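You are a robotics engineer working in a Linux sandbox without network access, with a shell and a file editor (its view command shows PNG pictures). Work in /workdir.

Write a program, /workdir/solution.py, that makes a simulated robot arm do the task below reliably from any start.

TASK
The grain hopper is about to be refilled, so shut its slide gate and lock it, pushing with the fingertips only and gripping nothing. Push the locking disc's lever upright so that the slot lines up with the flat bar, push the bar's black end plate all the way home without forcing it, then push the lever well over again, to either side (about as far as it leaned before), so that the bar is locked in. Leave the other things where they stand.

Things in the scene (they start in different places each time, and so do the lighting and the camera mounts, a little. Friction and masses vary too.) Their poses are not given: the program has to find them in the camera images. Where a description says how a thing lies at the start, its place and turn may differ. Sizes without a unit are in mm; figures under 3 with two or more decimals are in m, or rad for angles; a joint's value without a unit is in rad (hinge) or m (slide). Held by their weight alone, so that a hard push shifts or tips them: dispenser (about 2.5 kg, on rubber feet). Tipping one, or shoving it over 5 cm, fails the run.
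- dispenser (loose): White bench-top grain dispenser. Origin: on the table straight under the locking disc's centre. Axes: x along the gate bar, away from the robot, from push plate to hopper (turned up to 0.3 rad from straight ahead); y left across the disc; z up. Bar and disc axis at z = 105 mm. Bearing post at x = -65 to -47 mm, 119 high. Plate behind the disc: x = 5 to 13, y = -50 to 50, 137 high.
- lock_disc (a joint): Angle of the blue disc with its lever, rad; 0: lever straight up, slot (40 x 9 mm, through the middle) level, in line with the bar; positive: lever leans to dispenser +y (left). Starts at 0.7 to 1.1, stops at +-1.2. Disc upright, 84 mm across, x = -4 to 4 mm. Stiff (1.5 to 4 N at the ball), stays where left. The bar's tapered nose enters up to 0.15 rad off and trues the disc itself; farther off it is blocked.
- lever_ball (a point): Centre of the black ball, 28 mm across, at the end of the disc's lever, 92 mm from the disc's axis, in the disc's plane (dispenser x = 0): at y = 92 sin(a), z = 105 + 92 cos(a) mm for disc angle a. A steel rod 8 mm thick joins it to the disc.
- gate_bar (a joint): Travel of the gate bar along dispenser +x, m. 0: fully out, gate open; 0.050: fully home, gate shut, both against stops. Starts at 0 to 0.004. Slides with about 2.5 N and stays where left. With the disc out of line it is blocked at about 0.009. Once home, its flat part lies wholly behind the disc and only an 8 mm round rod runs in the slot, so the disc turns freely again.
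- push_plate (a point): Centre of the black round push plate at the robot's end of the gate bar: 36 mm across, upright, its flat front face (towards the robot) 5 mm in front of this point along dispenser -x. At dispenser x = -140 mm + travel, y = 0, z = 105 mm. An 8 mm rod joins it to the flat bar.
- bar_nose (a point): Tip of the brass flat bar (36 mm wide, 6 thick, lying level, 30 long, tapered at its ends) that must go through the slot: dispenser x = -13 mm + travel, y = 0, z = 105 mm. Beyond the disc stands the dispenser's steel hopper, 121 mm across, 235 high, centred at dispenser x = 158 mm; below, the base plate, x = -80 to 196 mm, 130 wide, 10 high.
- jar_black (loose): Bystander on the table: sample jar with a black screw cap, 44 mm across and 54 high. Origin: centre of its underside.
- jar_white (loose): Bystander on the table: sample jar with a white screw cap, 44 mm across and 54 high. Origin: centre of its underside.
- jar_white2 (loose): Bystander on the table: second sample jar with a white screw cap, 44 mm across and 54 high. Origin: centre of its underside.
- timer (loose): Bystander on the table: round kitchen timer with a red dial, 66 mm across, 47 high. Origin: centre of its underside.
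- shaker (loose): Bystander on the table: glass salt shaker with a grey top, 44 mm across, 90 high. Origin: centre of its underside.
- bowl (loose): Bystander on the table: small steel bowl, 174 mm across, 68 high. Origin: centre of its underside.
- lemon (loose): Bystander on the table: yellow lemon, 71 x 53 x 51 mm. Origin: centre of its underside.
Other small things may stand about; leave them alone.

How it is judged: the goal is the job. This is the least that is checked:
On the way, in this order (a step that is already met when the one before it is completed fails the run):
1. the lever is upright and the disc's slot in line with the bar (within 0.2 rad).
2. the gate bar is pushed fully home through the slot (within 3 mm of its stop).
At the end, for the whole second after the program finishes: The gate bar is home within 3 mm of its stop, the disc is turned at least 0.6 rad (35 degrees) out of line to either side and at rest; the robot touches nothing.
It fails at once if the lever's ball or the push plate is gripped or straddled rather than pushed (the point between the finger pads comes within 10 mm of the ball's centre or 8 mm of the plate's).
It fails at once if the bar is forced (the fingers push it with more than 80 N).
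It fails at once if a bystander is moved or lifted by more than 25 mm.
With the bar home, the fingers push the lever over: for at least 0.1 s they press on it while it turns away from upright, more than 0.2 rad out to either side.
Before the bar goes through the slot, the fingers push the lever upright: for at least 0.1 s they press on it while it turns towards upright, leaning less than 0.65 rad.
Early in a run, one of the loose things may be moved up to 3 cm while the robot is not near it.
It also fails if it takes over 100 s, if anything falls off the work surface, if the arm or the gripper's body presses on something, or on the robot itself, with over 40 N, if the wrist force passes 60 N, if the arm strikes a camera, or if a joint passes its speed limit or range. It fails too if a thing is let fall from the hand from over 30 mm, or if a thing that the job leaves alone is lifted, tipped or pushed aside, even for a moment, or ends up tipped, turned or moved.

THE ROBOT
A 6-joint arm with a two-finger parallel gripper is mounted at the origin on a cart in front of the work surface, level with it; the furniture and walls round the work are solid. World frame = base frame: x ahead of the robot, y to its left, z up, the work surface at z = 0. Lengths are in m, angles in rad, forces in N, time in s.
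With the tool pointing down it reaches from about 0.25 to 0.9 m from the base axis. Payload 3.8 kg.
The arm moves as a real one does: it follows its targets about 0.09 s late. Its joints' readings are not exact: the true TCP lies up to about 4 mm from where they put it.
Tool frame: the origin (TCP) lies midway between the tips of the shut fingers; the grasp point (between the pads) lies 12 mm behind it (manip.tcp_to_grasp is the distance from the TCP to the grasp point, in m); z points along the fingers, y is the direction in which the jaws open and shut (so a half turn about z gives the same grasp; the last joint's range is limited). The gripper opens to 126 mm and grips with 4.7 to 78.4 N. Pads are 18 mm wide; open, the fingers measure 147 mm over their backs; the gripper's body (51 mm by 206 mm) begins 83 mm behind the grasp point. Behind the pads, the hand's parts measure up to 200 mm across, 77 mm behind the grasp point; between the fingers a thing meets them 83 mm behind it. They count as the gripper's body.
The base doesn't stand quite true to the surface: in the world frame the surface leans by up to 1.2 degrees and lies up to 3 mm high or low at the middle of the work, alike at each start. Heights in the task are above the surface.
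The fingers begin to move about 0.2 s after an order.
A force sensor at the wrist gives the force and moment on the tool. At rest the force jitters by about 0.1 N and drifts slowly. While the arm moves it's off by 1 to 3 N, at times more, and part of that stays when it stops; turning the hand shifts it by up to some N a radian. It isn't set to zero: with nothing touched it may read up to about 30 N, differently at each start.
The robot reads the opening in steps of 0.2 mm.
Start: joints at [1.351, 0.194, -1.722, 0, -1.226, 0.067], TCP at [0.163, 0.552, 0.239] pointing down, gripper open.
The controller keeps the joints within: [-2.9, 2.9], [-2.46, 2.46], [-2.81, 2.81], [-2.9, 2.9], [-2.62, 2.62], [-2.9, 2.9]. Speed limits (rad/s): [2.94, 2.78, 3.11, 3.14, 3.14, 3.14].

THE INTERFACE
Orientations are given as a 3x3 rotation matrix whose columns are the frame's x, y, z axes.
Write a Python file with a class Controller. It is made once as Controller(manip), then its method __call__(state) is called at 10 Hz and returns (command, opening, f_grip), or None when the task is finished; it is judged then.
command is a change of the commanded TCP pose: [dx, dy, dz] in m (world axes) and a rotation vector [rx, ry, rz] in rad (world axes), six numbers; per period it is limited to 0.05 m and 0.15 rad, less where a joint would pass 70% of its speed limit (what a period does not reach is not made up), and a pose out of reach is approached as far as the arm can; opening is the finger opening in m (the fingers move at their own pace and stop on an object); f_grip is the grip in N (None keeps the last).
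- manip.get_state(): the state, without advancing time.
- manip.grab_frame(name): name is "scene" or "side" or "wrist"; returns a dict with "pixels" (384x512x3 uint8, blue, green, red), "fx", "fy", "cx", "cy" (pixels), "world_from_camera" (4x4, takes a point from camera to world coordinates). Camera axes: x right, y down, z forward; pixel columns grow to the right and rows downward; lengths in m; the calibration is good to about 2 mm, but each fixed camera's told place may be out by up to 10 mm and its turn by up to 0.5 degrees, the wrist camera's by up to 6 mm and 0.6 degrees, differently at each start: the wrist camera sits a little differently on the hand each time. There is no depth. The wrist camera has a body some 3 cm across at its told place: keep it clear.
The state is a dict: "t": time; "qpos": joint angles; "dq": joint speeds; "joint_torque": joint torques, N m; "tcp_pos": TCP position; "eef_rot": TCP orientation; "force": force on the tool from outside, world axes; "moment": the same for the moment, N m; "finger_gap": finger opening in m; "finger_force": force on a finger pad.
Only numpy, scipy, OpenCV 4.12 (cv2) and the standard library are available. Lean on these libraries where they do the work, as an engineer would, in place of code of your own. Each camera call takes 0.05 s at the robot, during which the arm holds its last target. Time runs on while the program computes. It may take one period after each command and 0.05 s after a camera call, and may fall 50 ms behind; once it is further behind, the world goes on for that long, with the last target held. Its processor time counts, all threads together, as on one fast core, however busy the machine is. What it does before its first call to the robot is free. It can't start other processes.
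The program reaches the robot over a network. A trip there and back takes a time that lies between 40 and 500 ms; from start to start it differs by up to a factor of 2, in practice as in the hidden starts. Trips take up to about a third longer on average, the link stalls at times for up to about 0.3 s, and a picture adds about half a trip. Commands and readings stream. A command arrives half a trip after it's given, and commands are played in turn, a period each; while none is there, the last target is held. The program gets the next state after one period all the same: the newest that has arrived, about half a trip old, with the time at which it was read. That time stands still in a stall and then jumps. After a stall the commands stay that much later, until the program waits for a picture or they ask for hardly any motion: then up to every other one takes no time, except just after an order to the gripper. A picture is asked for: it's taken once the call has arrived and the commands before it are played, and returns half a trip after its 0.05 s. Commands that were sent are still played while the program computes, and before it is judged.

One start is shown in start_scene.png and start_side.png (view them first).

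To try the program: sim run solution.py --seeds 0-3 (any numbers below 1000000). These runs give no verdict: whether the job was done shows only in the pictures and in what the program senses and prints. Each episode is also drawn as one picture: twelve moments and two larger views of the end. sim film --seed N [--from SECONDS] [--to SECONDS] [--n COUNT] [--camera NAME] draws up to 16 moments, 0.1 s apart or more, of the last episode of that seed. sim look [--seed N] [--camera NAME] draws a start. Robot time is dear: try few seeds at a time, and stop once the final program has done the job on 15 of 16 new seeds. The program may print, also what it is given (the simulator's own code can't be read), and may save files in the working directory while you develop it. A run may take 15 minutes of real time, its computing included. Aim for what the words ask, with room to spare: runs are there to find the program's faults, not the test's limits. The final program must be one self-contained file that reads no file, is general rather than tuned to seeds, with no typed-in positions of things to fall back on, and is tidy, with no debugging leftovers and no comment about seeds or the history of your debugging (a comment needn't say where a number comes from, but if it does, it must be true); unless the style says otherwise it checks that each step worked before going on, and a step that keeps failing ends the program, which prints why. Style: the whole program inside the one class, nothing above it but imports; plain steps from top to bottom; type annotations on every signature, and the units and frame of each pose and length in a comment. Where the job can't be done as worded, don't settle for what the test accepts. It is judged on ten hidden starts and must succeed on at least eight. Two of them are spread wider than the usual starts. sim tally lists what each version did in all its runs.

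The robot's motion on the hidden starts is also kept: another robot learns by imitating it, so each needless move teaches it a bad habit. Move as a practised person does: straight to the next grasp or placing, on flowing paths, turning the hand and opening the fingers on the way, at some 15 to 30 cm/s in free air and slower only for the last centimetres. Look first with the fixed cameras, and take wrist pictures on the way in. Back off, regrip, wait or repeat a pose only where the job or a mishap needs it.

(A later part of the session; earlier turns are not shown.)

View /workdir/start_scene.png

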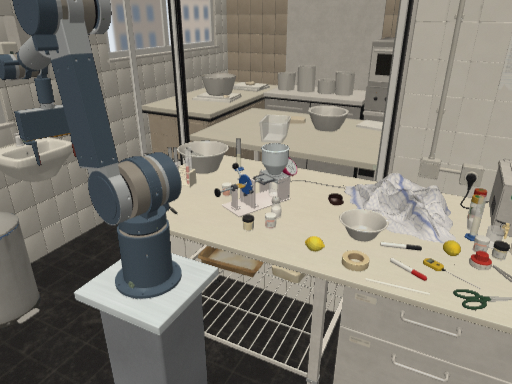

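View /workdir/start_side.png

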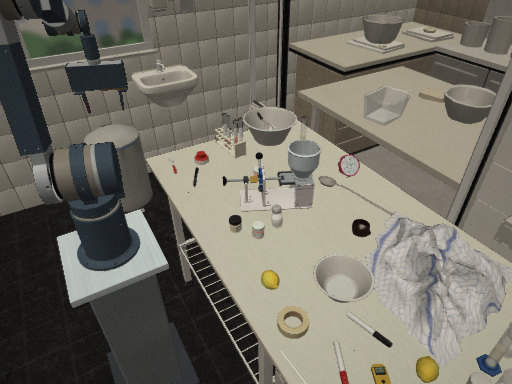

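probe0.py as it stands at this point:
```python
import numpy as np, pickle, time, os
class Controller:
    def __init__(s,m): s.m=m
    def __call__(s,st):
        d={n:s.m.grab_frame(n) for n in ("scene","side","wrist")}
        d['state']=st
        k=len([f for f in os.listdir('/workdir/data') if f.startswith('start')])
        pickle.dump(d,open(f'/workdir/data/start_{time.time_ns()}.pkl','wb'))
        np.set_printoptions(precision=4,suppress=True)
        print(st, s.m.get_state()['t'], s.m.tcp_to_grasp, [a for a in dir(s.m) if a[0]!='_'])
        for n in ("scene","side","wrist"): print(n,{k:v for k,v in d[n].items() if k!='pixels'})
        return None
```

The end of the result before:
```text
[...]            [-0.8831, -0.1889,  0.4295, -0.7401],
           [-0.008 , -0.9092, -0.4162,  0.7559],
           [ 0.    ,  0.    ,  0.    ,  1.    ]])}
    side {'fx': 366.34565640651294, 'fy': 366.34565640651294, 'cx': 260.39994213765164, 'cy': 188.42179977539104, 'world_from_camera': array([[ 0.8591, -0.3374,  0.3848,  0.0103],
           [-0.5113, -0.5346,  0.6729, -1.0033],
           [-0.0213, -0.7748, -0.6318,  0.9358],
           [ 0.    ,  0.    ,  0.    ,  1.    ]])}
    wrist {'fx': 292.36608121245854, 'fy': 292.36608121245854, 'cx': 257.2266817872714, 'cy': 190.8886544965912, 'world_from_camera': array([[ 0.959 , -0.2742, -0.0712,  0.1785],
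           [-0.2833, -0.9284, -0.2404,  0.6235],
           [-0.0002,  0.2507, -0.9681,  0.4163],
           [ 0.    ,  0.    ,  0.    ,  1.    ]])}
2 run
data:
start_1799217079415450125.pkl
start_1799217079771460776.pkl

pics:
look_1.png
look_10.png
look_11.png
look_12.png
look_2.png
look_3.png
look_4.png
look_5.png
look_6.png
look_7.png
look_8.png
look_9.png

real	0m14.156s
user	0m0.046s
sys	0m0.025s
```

```bash
cd /workdir; sed -i '/print/d' probe0.py; sim run probe0.py --seeds 2-15 | grep -v peaks; cat > v.py <<'E'
import pickle,glob,cv2,numpy as np
F=sorted(glob.glob('data/start_*.pkl'))
D=[pickle.load(open(f,'rb')) for f in F]
for n,(x0,y0) in (('scene',(150,120)),('side',(170,100))):
    T=[cv2.resize(d[n]['pixels'][y0:y0+130,x0:x0+190],None,fx=2.5,fy=2.5,interpolation=cv2.INTER_CUBIC) for d in D]
    cv2.imwrite(f'm_{n}.png',np.vstack([np.hstack(T[4*k:4*k+4]) for k in range(4)]))
E
python3 v.py
```

View /workdir/m_scene.png

View /workdir/m_side.png

```text
seed 2: ran (2.31 s)
seed 3: ran (2.28 s)
seed 4: ran (2.13 s)
seed 5: ran (2.33 s)
seed 6: ran (2.37 s)
seed 7: ran (2.31 s)
seed 8: ran (2.38 s)
seed 9: ran (2.31 s)
seed 10: ran (2.23 s)
seed 11: ran (2.44 s)
seed 12: ran (2.13 s)
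seed 13: ran (2.32 s)
seed 14: ran (2.25 s)
seed 15: ran (2.13 s)
14 run
```

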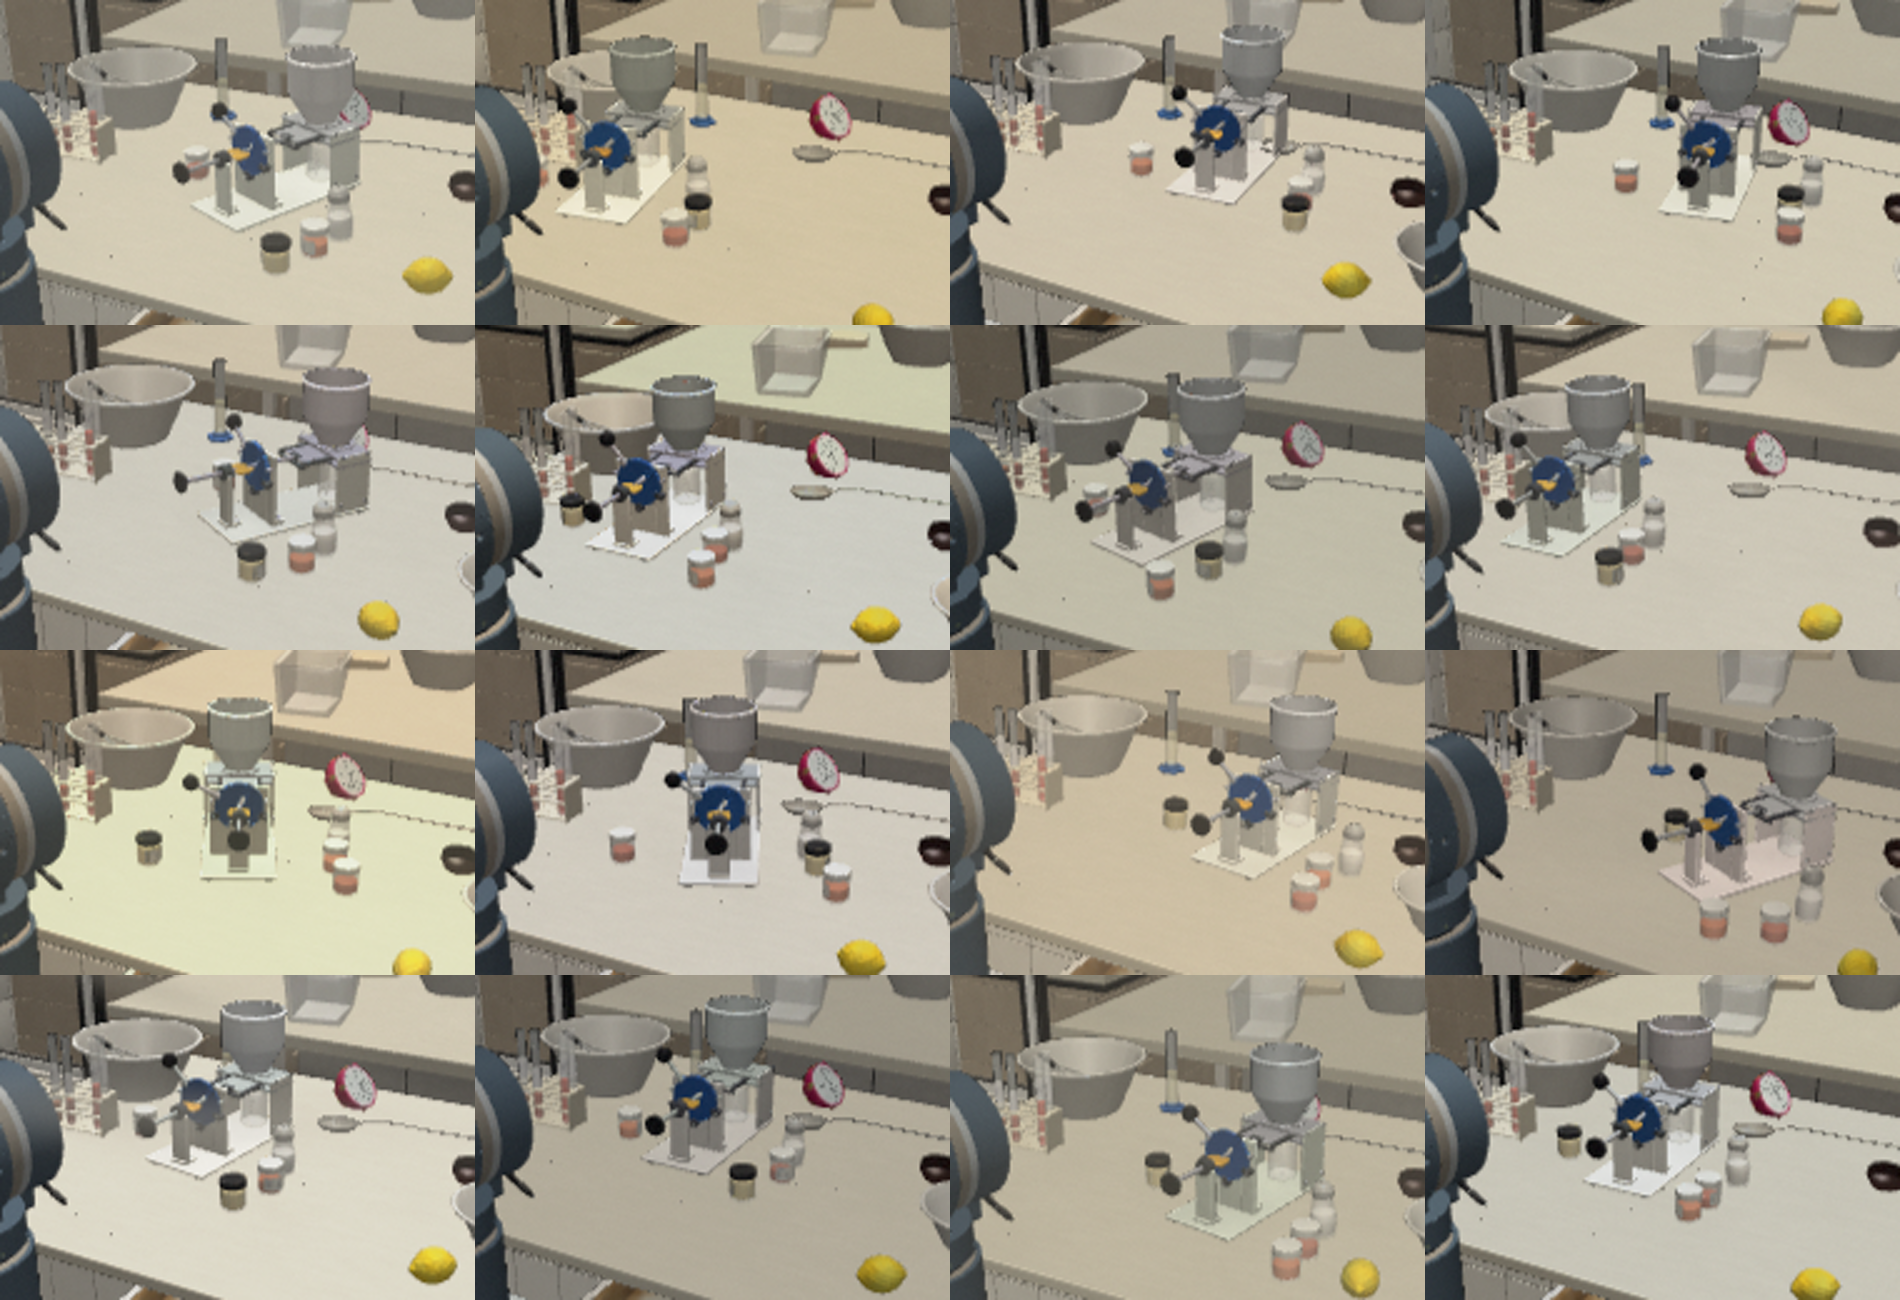

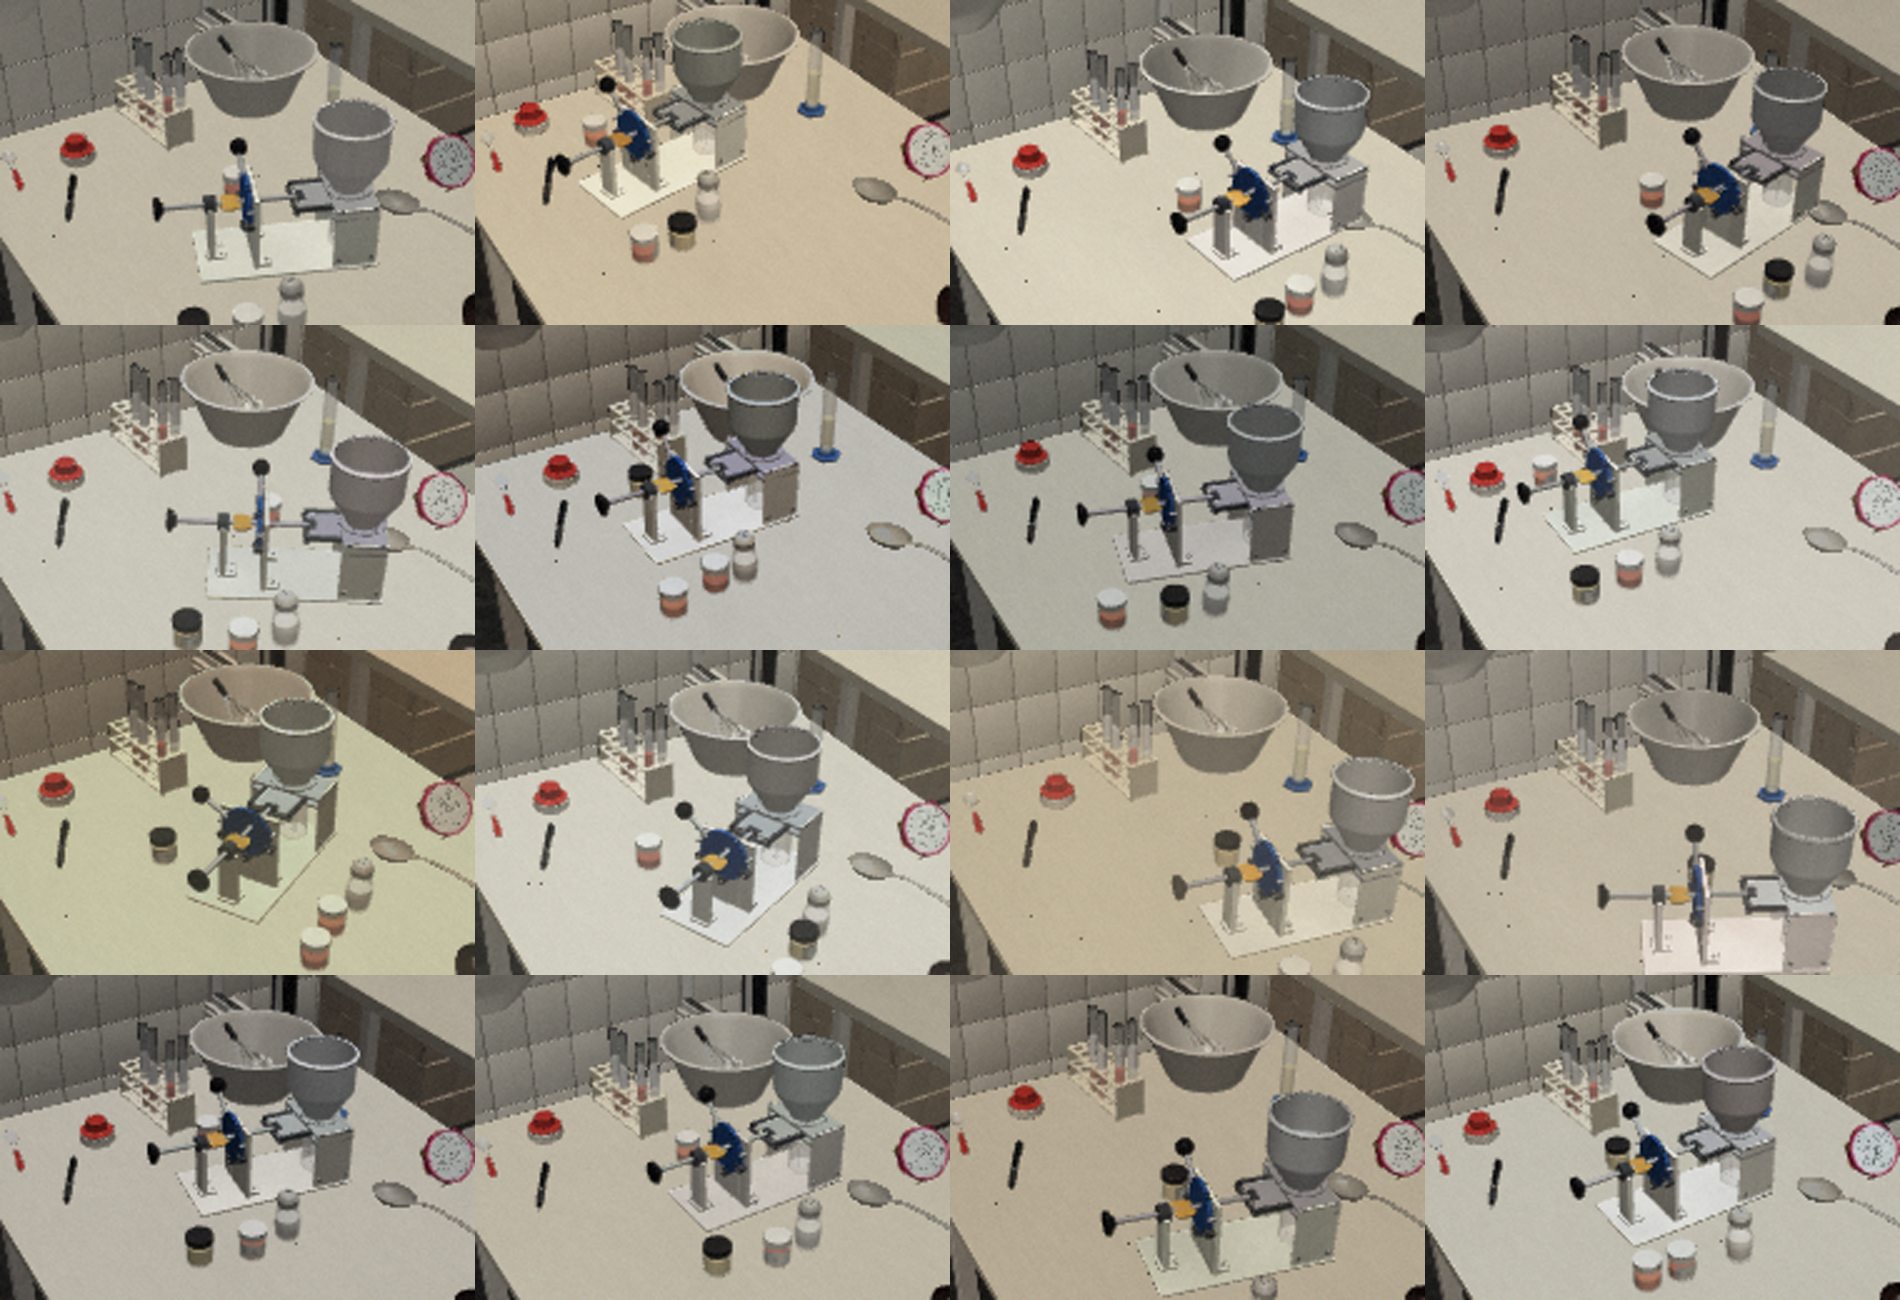

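```bash
cd /workdir; cat > v2.py <<'E'
import pickle,glob,cv2,numpy as np
F=sorted(glob.glob('data/start_*.pkl'))
D=[pickle.load(open(f,'rb')) for f in F]
T=[cv2.resize(d['wrist']['pixels'][200:320,70:470],None,fx=1.2,fy=1.2,interpolation=cv2.INTER_CUBIC) for d in D]
a=np.vstack([np.hstack(T[4*k:4*k+4]) for k in range(4)])
b=cv2.resize(D[2]['wrist']['pixels'][200:320,70:470],None,fx=4.8,fy=4.8,interpolation=cv2.INTER_CUBIC)
c=np.hstack([cv2.resize(D[k]['side']['pixels'][40:136,50:146],None,fx=5,fy=5,interpolation=cv2.INTER_CUBIC) for k in range(4)])
cv2.imwrite('m.png',np.vstack([a,b,c]))
d=D[0];s=d['state'];T=np.eye(4);T[:3,:3]=s['eef_rot'];T[:3,3]=s['tcp_pos']
np.set_printoptions(precision=4,suppress=True)
print(np.linalg.inv(T)@d['wrist']['world_from_camera'])
def bp(f,u,v,z):
    T=f['world_from_camera'];r=T[:3,:3]@[(u-f['cx'])/f['fx'],(v-f['cy'])/f['fy'],1];return T[:3,3]+r*(z-T[2,3])/r[2]
f=D[0]['side']
for n,u,v,z in [('rack r',170+180/2.5,100+145/2.5,0),('rack l',170+120/2.5,100+115/2.5,0),('bowl',170+250/2.5,100+100/2.5,0),('timer',170+77/2.5,100+155/2.5,0)]: print(n,bp(f,u,v,z))
for z in (.1,.12,.14,.16): print(z,bp(f,170+178/2.5,100+50/2.5,z),bp(f,170+140/2.5,100+40/2.5,z))
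for d in D:
  for n in ('scene','side'):
    h=cv2.cvtColor(d[n]['pixels'],cv2.COLOR_BGR2HSV)
    m=((h[...,0]>100)&(h[...,0]<122)&(h[...,1]>120)&(h[...,2]>35)).astype(np.uint8)
    k,l,s,c=cv2.connectedComponentsWithStats(m)
    print(n,[(int(s[i,4]),bp(d[n],*c[i],.105)[:2].round(3).tolist()) for i in range(1,k) if s[i,4]>10])
E
python3 v2.py
```

View /workdir/m.png

```text
[[-0.0004 -0.9686 -0.2486  0.0739]
 [ 1.     -0.0003 -0.0003 -0.0052]
 [ 0.0002 -0.2486  0.9686 -0.179 ]
 [ 0.      0.      0.      1.    ]]
rack r [0.644  0.2798 0.    ]
rack l [0.6001 0.4424 0.    ]
bowl [0.8406 0.3457 0.    ]
timer [0.4705 0.3581 0.    ]
0.1 [0.7378 0.4422 0.1   ] [0.6969 0.525  0.1   ]
0.12 [0.7194 0.4065 0.12  ] [0.6795 0.4872 0.12  ]
0.14 [0.701  0.3708 0.14  ] [0.6622 0.4495 0.14  ]
0.16 [0.6827 0.3351 0.16  ] [0.6448 0.4117 0.16  ]
scene [(31, [0.519, -0.874])]
side [(61, [0.58, -0.05]), (217, [0.627, -0.905])]
scene [(18, [0.706, 0.066]), (173, [0.552, 0.159]), (38, [0.529, -0.864])]
side [(28, [0.823, 0.04]), (130, [0.542, 0.141]), (198, [0.639, -0.913])]
scene [(154, [0.694, -0.035]), (19, [0.7, 0.072]), (35, [0.518, -0.859])]
side [(28, [0.84, 0.076]), (149, [0.703, -0.027]), (224, [0.652, -0.898])]
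scene [(19, [0.693, 0.064]), (169, [0.67, -0.044]), (40, [0.537, -0.862])]
side [(174, [0.671, -0.058]), (208, [0.643, -0.909])]
scene [(41, [0.529, -0.863])]
side [(202, [0.636, -0.91])]
scene [(174, [0.575, 0.116]), (43, [0.529, -0.86])]
side [(36, [0.829, 0.063]), (108, [0.584, 0.127]), (233, [0.643, -0.906])]
scene [(45, [0.558, -0.856])]
side [(65, [0.586, 0.06]), (218, [0.651, -0.903])]
scene [(77, [0.579, 0.169])]
side [(16, [0.578, 0.208]), (210, [0.636, -0.903])]
scene []
side []
scene [(185, [0.619, -0.029]), (43, [0.527, -0.86])]
side [(165, [0.632, -0.903])]
scene [(34, [0.537, -0.866])]
side [(148, [0.638, -0.886])]
scene [(19, [0.672, 0.056]), (149, [0.55, -0.127]), (39, [0.515, -0.864])]
side [(193, [0.652, -0.901])]
scene [(44, [0.537, -0.87])]
side [(66, [0.646, 0.101]), (223, [0.643, -0.902])]
scene [(160, [0.678, 0.044]), (42, [0.536, -0.87])]
side [(128, [0.662, 0.039]), (230, [0.637, -0.912])]
scene [(31, [0.532, -0.856])]
side [(118, [0.561, -0.116]), (184, [0.643, -0.902])]
scene [(172, [0.611, 0.013]), (41, [0.511, -0.872])]
side [(127, [0.608, 0.02]), (224, [0.638, -0.907])]
```

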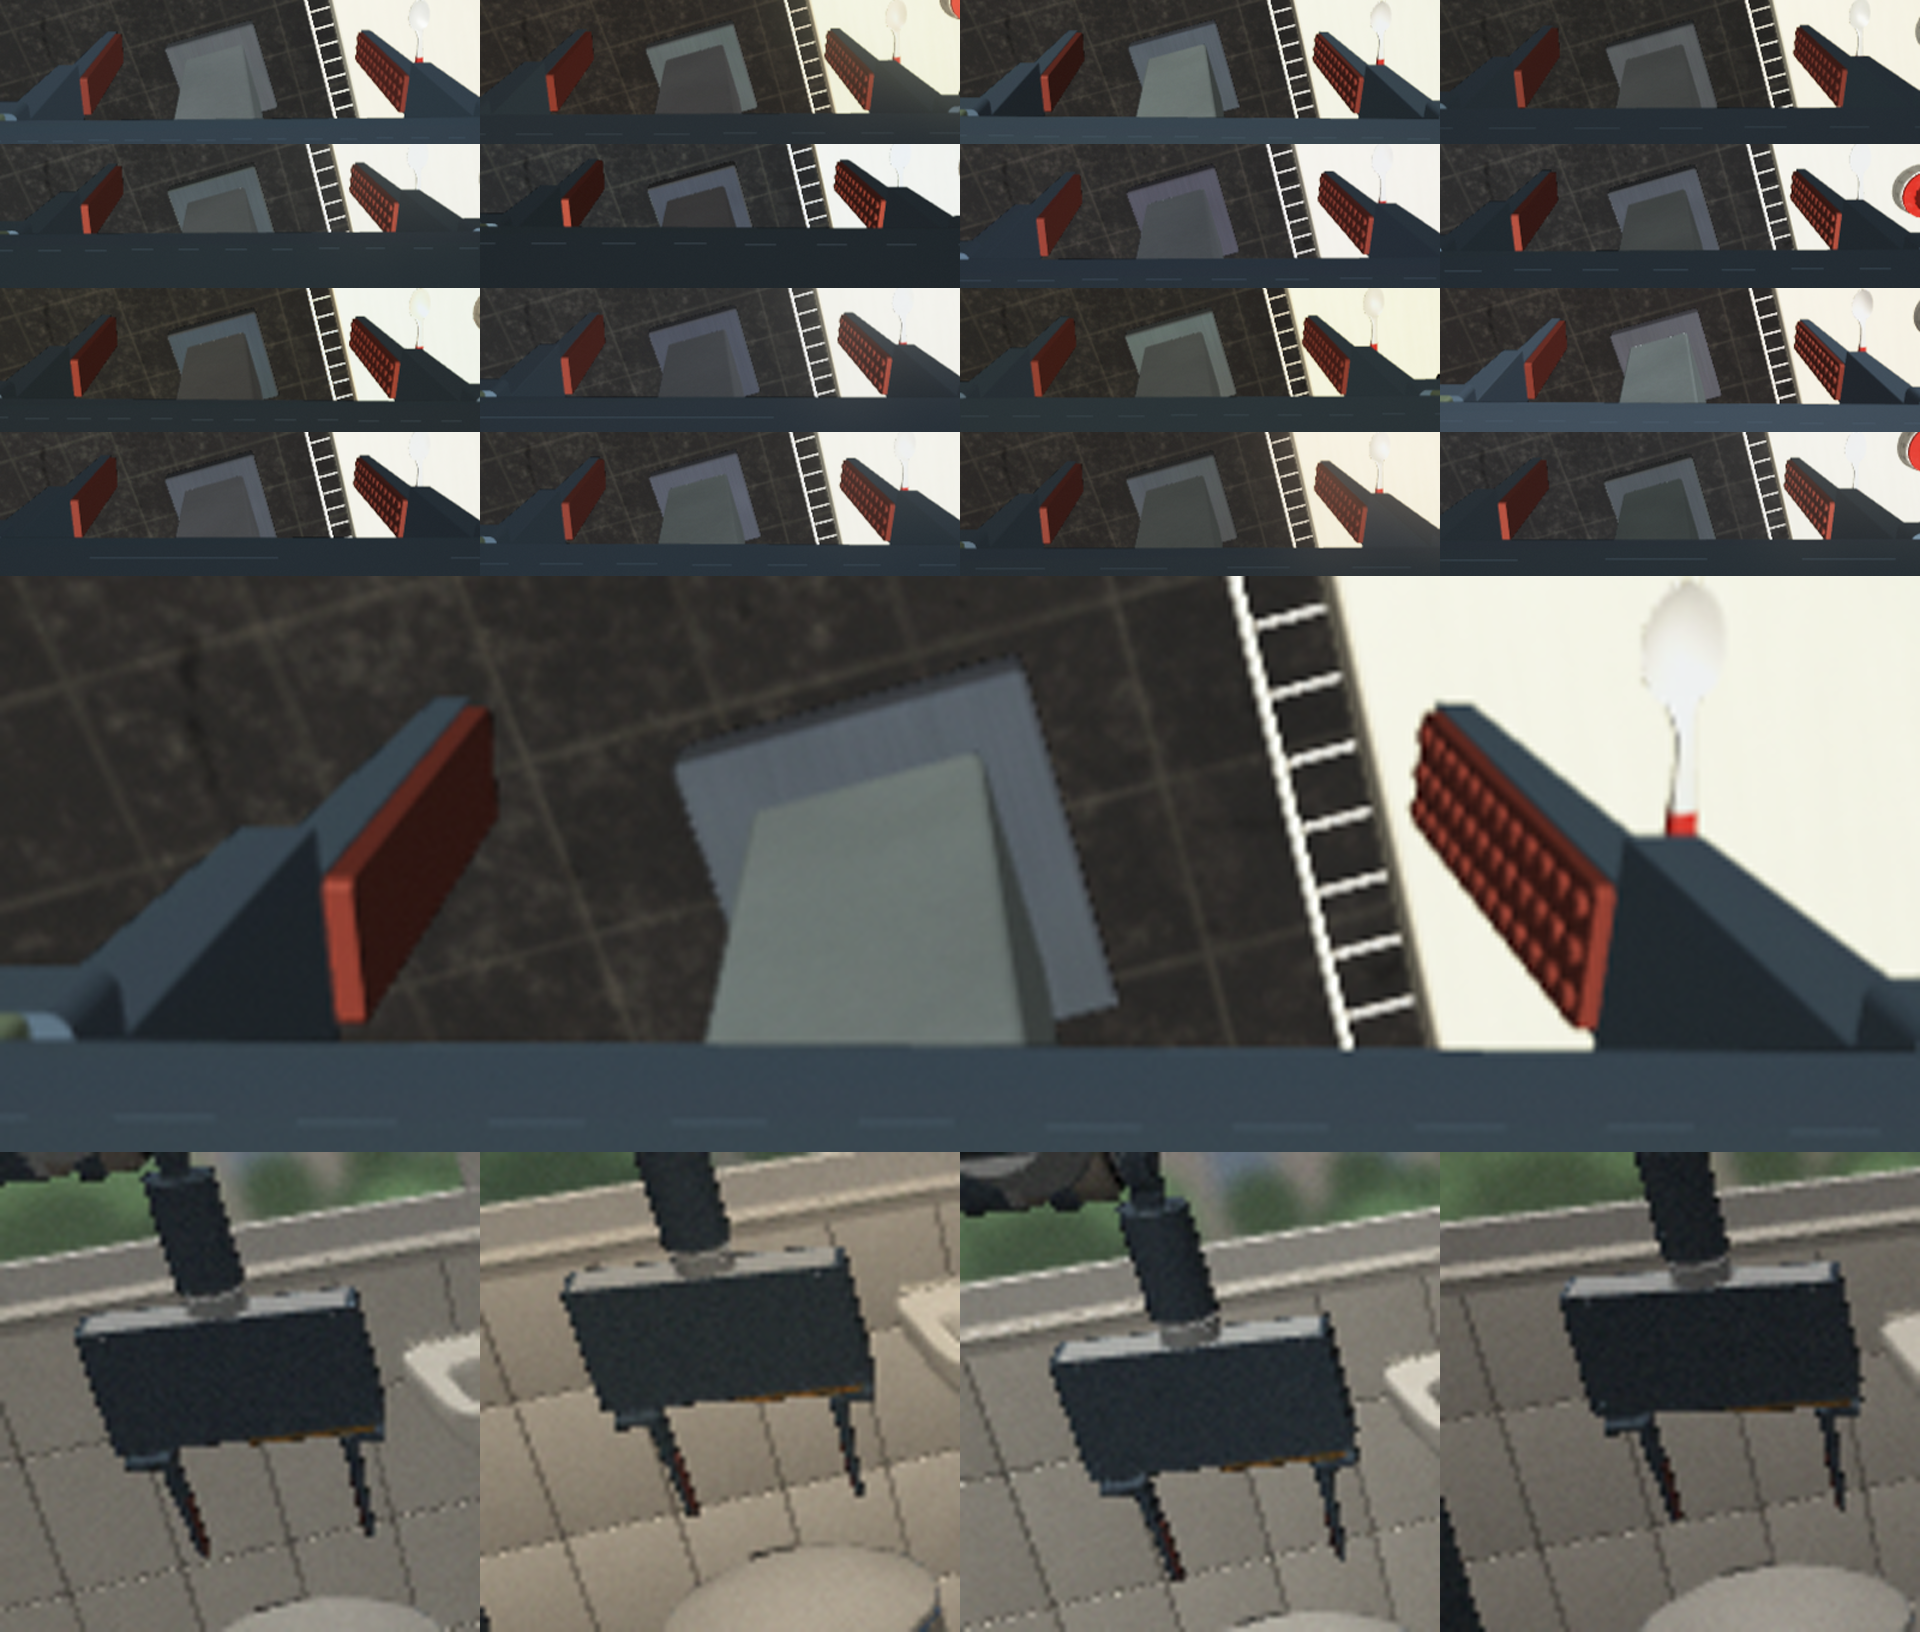

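```bash
cd /workdir; cat > coarse.py <<'E'
import cv2,numpy as np
from scipy import ndimage
def project(f,p):
    T=f['world_from_camera'];c=(p-T[:3,3])@T[:3,:3]
    return c[...,:2]/c[...,2:]*[f['fx'],f['fy']]+[f['cx'],f['cy']]
def place(x,y,yaw,lx,ly,lz):
    c,s=np.cos(yaw),np.sin(yaw)
    return np.stack(np.broadcast_arrays(x+c*lx-s*ly,y+s*lx+c*ly,lz),-1)
def maps(f):
    b,g,r=cv2.split(f['pixels'].astype(np.float32))
    blue=np.clip(((b-r)/(b+r+20)-0.08)/0.12,0,1)
    brass=np.clip(((r-b)/(r+b+20)-0.2)/0.12,0,1)*np.clip((g/(r+1)-0.55)/0.1,0,1)*np.clip((0.88-g/(r+1))/0.06,0,1)
    v=np.maximum(np.maximum(b,g),r)
    return blue,brass,v
def samp(m,uv):
    u=np.clip(np.rint(uv[...,0]).astype(int),0,511);v=np.clip(np.rint(uv[...,1]).astype(int),0,383)
    return m[v,u]
def coarse(frames):
    X,Y=np.meshgrid(np.arange(.35,.9,.005),np.arange(-.4,.45,.005),indexing='ij')
    P=place(X,Y,0,0,0,.105);S=0;M=[]
    for f in frames:
        blue,brass,v=maps(f);M.append((blue,brass,v))
        uv=project(f,P)
        a=ndimage.maximum_filter(samp(cv2.blur(blue,(5,9)),uv),7)
        b=ndimage.maximum_filter(samp(cv2.blur(brass,(3,3)),project(f,P-[.028,0,0])),9)
        S=S+np.sqrt(a*b)
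    S=ndimage.gaussian_filter(S,2)
    i=np.unravel_index(S.argmax(),S.shape);x0,y0=X[i],Y[i]
    o=np.arange(-.036,.0361,.003)
    x=x0+o[:,None,None,None];y=y0+o[None,:,None,None];yaw=np.arange(-.8,.81,.04)[None,None,:,None]
    A=np.r_[-1.2:-.5:.1,.6:1.21:.1];a=A[None,None,None,:]
    tot=0;per=[]
    for f,(blue,brass,v) in zip(frames,M):
        l=np.log(v+10);dark=np.clip(cv2.GaussianBlur(l,(0,0),5)-cv2.GaussianBlur(l,(0,0),1.5),0,.6)/.6*(1-cv2.GaussianBlur(blue,(0,0),1.5))
        s=samp(cv2.GaussianBlur(blue,(0,0),3),project(f,place(x,y,yaw,-.004,0,.115)))+samp(cv2.GaussianBlur(brass,(0,0),1.5),project(f,place(x,y,yaw,-.026,0,.107)))\
          +samp(dark,project(f,place(x,y,yaw,-.138,0,.105)))+samp(dark,project(f,place(x,y,yaw,0,.092*np.sin(a),.105+.092*np.cos(a))))
        per.append(s);tot=tot+s.max((0,1))
    j,k=np.unravel_index(tot.argmax(),tot.shape)
    xy=[]
    for s in per:
        i=np.unravel_index(s[:,:,j,k].argmax(),s.shape[:2]);xy.append([x0+o[i[0]],y0+o[i[1]]])
    return np.r_[np.mean(xy,0),yaw.ravel()[j],A[k]],xy,[s[:,:,j,k].max() for s in per],S.max()
if __name__=='__main__':
    import pickle,glob,time
    np.set_printoptions(precision=3,suppress=True)
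    T=[]
    for fn in sorted(glob.glob('data/start_*.pkl')):
        d=pickle.load(open(fn,'rb'));t=time.process_time();p,xy,sc,S=coarse([d['scene'],d['side']])
        print(p,np.diff(xy,axis=0),np.array(sc),round(S,2),round(np.arctan2(p[1],p[0]),2),round(time.process_time()-t,2))
        for n,q in zip(('scene','side'),xy):
            f=d[n];pts=place(q[0],q[1],p[2],np.array([0,-.138,0,.158]),np.array([0,0,.092*np.sin(p[3]),0]),np.array([.105,.105,.105+.092*np.cos(p[3]),.235]))
            uv=project(f,pts);c=uv[0].astype(int)
            im=cv2.resize(f['pixels'][c[1]-40:c[1]+20,c[0]-40:c[0]+40],None,fx=3,fy=3)
            for u in uv: cv2.circle(im,tuple(((u-c+40+.5)*3).astype(int).tolist()),2,(0,255,0),-1)
            T.append(im)
    cv2.imwrite('m.png',np.vstack([np.hstack(T[8*k:8*k+8]) for k in range(4)]))
E
python3 coarse.py
```

View /workdir/m.png

```text
[ 0.585 -0.058 -0.44   1.   ] [[-0.012  0.   ]] [3.374 3.418] 1.82 -0.1 0.27
[0.542 0.143 0.12  0.8  ] [[ 0.    -0.009]] [3.349 3.568] 1.94 0.26 0.18
[ 0.695 -0.037 -0.08   1.1  ] [[0.018 0.015]] [3.343 3.583] 1.93 -0.05 0.14
[ 0.67  -0.062  0.24   0.9  ] [[ 0.    -0.012]] [3.12  3.527] 1.88 -0.09 0.11
[ 0.616 -0.055 -0.52   0.9  ] [[ 0.012 -0.006]] [3.296 3.109] 1.51 -0.09 0.11
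[0.577 0.116 0.04  0.9  ] [[0.009 0.009]] [3.329 3.54 ] 1.92 0.2 0.11
[ 0.586  0.056 -0.24   1.   ] [[-0.009 -0.015]] [3.379 3.406] 1.88 0.09 0.11
[0.557 0.156 0.08  0.8  ] [[0.    0.015]] [3.329 3.465] 1.87 0.27 0.11
[ 0.627 -0.039  0.44   1.2  ] [[-0.009 -0.003]] [2.231 2.858] 0.87 -0.06 0.13
[ 0.601 -0.047  0.44   1.1  ] [[-0.021 -0.009]] [3.04  3.448] 1.75 -0.08 0.18
[ 0.659 -0.104 -0.12   0.9  ] [[-0.024  0.009]] [3.203 3.027] 1.56 -0.16 0.19
[ 0.562 -0.124 -0.48   0.8  ] [[0.024 0.012]] [3.456 3.087] 1.49 -0.22 0.21
[ 0.64   0.082 -0.16   0.8  ] [[0.003 0.012]] [2.571 3.477] 1.42 0.13 0.19
[0.666 0.038 0.08  0.6  ] [[-0.003 -0.003]] [3.244 3.528] 1.92 0.06 0.2
[ 0.566 -0.108 -0.2    1.   ] [[-0.009 -0.012]] [3.189 3.565] 1.86 -0.19 0.19
[0.607 0.014 0.    0.9  ] [[0.003 0.009]] [3.321 3.584] 1.93 0.02 0.19
```

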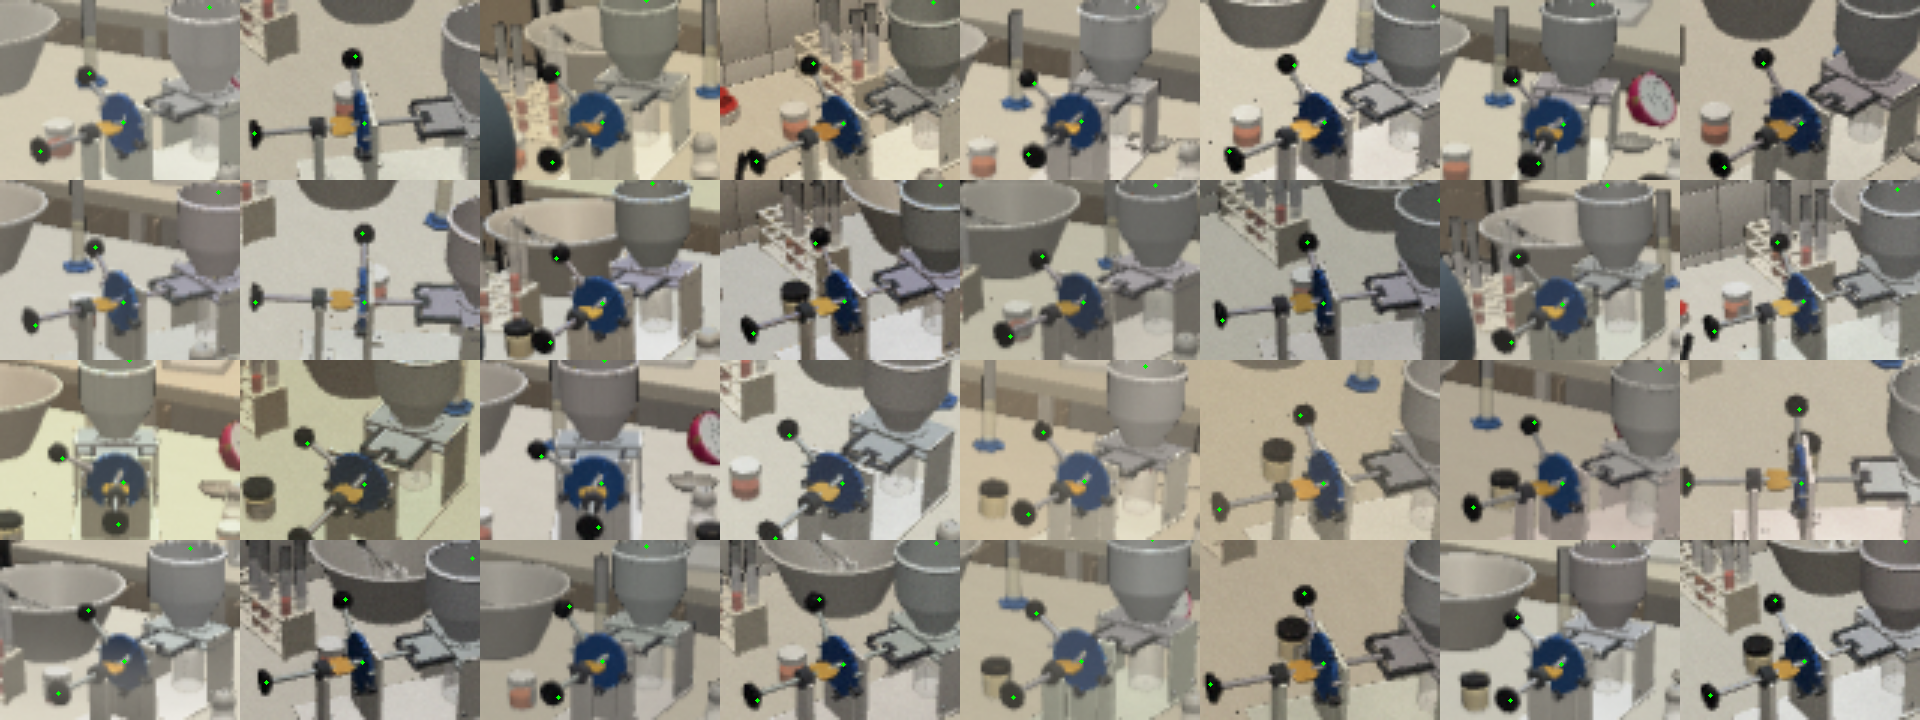

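```bash
cd /workdir; sed '/^if __name__/,$d' coarse.py > probe1.py; cat >> probe1.py <<'E'
import pickle,time
from scipy.spatial.transform import Rotation as Ro
def rot(p): return Ro.from_euler('ZX',[p[4],np.pi-p[3]])
class Controller:
    def __init__(s,m): s.m=m; s.g=s.run(); s.log=[]
    def __call__(s,st):
        s.st=st; s.log.append(st)
        return next(s.g,None)
    def go(s,q,v=.28):
        p0=s.p.copy();n=int(max(np.linalg.norm((q-p0)[:3])/v,np.abs(q-p0)[3:].max()/.9)*10*1.4)+2
        for k in range(1,n+1):
            p=p0+(q-p0)*(.5-.5*np.cos(np.pi*k/n))
            c=np.r_[(p-s.p)[:3],(rot(p)*rot(s.p).inv()).as_rotvec()];s.p=p;s.cmd.append((len(s.log),p))
            yield c,0.,20.
    def run(s):
        R=s.st['eef_rot'];s.p=np.r_[s.st['tcp_pos'],0,np.arctan2(R[1,0],R[0,0])];s.cmd=[]
        d={n:s.m.grab_frame(n) for n in('wrist','scene','side')}
        p=coarse([d['scene'],d['side']])[0];d['p']=p;d['v']=[]
        for l,t in (((-.02,.115,.225),.25),((-.03,.04,.26),0)):
            yield from s.go(np.r_[place(*p[:3],*l),t,p[2]])
            f=s.m.grab_frame('wrist');f['cmd']=s.p;f['st']=s.m.get_state();d['v'].append(f)
        for i in range(5): yield np.zeros(6),0.,20.
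        d['v'].append(s.m.grab_frame('wrist'));d['sideb']=s.m.grab_frame('side');d['sceneb']=s.m.grab_frame('scene')
        d['log']=s.log;d['cmd']=s.cmd
        pickle.dump(d,open(f'/workdir/data/p1_{time.time_ns()}.pkl','wb'))
E
sim run probe1.py --seeds 7-8;sim run probe1.py --seeds 11-12; cat > v3.py <<'E'
import pickle,glob,cv2,numpy as np
D=[pickle.load(open(f,'rb')) for f in sorted(glob.glob('data/p1_*.pkl'))]
cv2.imwrite('m.png',np.vstack([np.hstack([d['v'][0]['pixels'],d['v'][1]['pixels'],d['sceneb']['pixels']]) for d in D]))
np.set_printoptions(precision=4,suppress=True,linewidth=150)
d=D[0];C=dict(d['cmd'])
for i,s in enumerate(d['log']): print(round(s['t'],2),s['tcp_pos'],C.get(i+1),s['force'].round(1),round(s['finger_gap'],3))
for d in D: print(d['p'],d['v'][1]['world_from_camera'][:3,3]-d['v'][2]['world_from_camera'][:3,3],d['log'][-1]['tcp_pos']-d['cmd'][-1][1][:3])
E
python3 v3.py
```

View /workdir/m.png

```text
seed 7: ran (7.86 s, 0.12 s of it while the program computed)
  peaks (forces smoothed over 0.04 s; joint_speed as a share of its limit): {'wrist_N': 1.78, 'joint_speed': 0.24}
seed 8: ran (8.7 s, 0.07 s of it while the program computed)
  peaks (forces smoothed over 0.04 s; joint_speed as a share of its limit): {'wrist_N': 2.52, 'joint_speed': 0.31}
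seed 7 drawn, picture: /workdir/pics/film_18_7.png
seed 8 drawn, picture: /workdir/pics/film_18_8.png
2 run
seed 11: ran (9.28 s)
  peaks (forces smoothed over 0.04 s; joint_speed as a share of its limit): {'wrist_N': 2.48, 'joint_speed': 0.23}
seed 12: ran (7.99 s)
  peaks (forces smoothed over 0.04 s; joint_speed as a share of its limit): {'wrist_N': 2.67, 'joint_speed': 0.21}
seed 11 drawn, picture: /workdir/pics/film_20_11.png
seed 12 drawn, picture: /workdir/pics/film_20_12.png
2 run
0.0 [0.1625 0.5507 0.2374] [0.1639 0.5496 0.2374 0.001  1.2793] [ 2.  -6.6  0.7] 0.126
1.12 [0.1625 0.5507 0.2374] [0.1682 0.5463 0.2372 0.0039 1.2651] [ 2.1 -6.4  0.7] 0.126
1.22 [0.1624 0.5508 0.2374] [0.1753 0.5408 0.237  0.0088 1.2417] [ 2.  -6.7  0.8] 0.126
1.27 [0.1625 0.5507 0.2374] [0.1851 0.5333 0.2366 0.0155 1.2095] [ 1.9 -6.6  0.6] 0.126
1.39 [0.1625 0.5507 0.2374] [0.1974 0.5238 0.2362 0.0239 1.169 ] [ 1.9 -6.5  0.5] 0.126
1.54 [0.1654 0.5485 0.2371] [0.212  0.5125 0.2357 0.0339 1.1208] [ 2.  -7.2  0.9] 0.111
1.62 [0.1685 0.546  0.2372] [0.2287 0.4996 0.2352 0.0453 1.0657] [ 1.1 -6.1  0.8] 0.093
1.74 [0.1781 0.5385 0.2373] [0.2473 0.4852 0.2345 0.058  1.0046] [ 1.5 -6.7  2.1] 0.067
1.82 [0.1866 0.5321 0.2373] [0.2674 0.4697 0.2338 0.0718 0.9383] [ 1.7 -7.2  1.7] 0.05
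1.93 [0.2012 0.5211 0.2371] [0.2887 0.4532 0.2331 0.0864 0.868 ] [ 2.1 -5.8 -0.5] 0.025
2.04 [0.2195 0.5072 0.2367] [0.3109 0.4361 0.2324 0.1016 0.7948] [ 3.1 -6.4 -0.2] 0.004
2.12 [0.2326 0.4972 0.2363] [0.3337 0.4185 0.2316 0.1172 0.7198] [ 2.4 -7.6  0.4] 0.001
2.23 [0.2531 0.4814 0.2356] [0.3566 0.4008 0.2308 0.1328 0.6442] [ 1.2 -7.4  0.6] 0.0
2.33 [0.2753 0.4647 0.2349] [0.3794 0.3832 0.23   0.1484 0.5692] [ 1.6 -5.6  0. ] 0.0
2.44 [0.2991 0.4474 0.2341] [0.4016 0.366  0.2293 0.1636 0.496 ] [ 2.2 -5.5  1.7] 0.0
2.53 [0.3202 0.4326 0.2344] [0.423  0.3496 0.2286 0.1782 0.4257] [ 2.1 -6.7  0.9] 0.0
2.64 [0.3447 0.4128 0.2352] [0.4431 0.334  0.2279 0.192  0.3594] [ 2.4 -6.9  1.2] 0.0
2.73 [0.3644 0.3946 0.2335] [0.4616 0.3197 0.2272 0.2047 0.2983] [ 3.8 -7.5  0.2] 0.0
2.84 [0.3883 0.375  0.232 ] [0.4784 0.3068 0.2267 0.2161 0.2432] [ 1.9 -7.6 -0.3] 0.0
2.9 [0.4013 0.3652 0.2317] [0.493  0.2955 0.2262 0.2261 0.195 ] [ 0.7 -7.1 -0.3] 0.0
3.02 [0.4262 0.3462 0.231 ] [0.5053 0.286  0.2258 0.2345 0.1545] [ 1.6 -7.4  0.6] 0.0
3.12 [0.4461 0.3308 0.2303] [0.515  0.2784 0.2254 0.2412 0.1223] [ 3.2 -8.5  0.3] 0.0
3.22 [0.4644 0.3166 0.2297] [0.5221 0.273  0.2252 0.2461 0.0989] [ 2.6 -7.7  1.3] 0.0
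3.34 [0.4846 0.3009 0.229 ] [0.5264 0.2696 0.225  0.249  0.0847] [ 2.  -6.9  0.9] 0.0
3.43 [0.4971 0.2911 0.2286] [0.5279 0.2685 0.225  0.25   0.08  ] [ 1.3 -7.   1.4] 0.0
3.54 [0.5101 0.2825 0.2277] [0.5276 0.2635 0.2273 0.2333 0.08  ] [ 2.3 -6.3  0.9] 0.0
4.06 [0.528  0.2691 0.2259] [0.5269 0.2496 0.2338 0.1875 0.08  ] [ 1.9 -6.8  0.6] 0.0
4.17 [0.528  0.2691 0.2259] [0.5259 0.2308 0.2425 0.125  0.08  ] [ 1.7 -7.   0.9] 0.0
4.27 [0.5287 0.2675 0.2261] [0.5249 0.2119 0.2513 0.0625 0.08  ] [ 1.5 -6.2 -0.6] 0.0
4.37 [0.5291 0.2616 0.2285] [0.5242 0.198  0.2577 0.0167 0.08  ] [ 2.9 -5.   0.2] 0.0
4.47 [0.5282 0.2486 0.2346] [0.5239 0.193  0.26   0.     0.08  ] [ 2.4 -6.6  0.2] 0.0
4.58 [0.5267 0.2359 0.2407] None [ 1.8 -5.3  0.8] 0.0
5.05 [0.5256 0.1911 0.2625] None [ 1.8 -7.2  1. ] 0.0
5.14 [0.5253 0.1913 0.2619] None [ 1.8 -7.2  0.9] 0.0
5.24 [0.525  0.1916 0.2616] None [ 1.8 -7.3  0.7] 0.0
5.33 [0.5246 0.1924 0.2614] None [ 1.4 -7.3  0.7] 0.0
5.41 [0.5244 0.193  0.2613] None [ 2.  -7.2  0.6] 0.0
[0.557  0.1555 0.08   0.8   ] [ 0.0011  0.0052 -0.0006] [0.0005 0.     0.0013]
[ 0.6265 -0.0395  0.44    1.2   ] [-0.0001  0.0043  0.0011] [0.0008 0.0004 0.001 ]
[ 0.6395  0.0865 -0.12    0.8   ] [ 0.0017  0.0042 -0.0016] [ 0.0004 -0.0001  0.0021]
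[ 0.562 -0.124 -0.48   0.8  ] [ 0.0039  0.0037 -0.0002] [0.0001 0.0002 0.0006]
```

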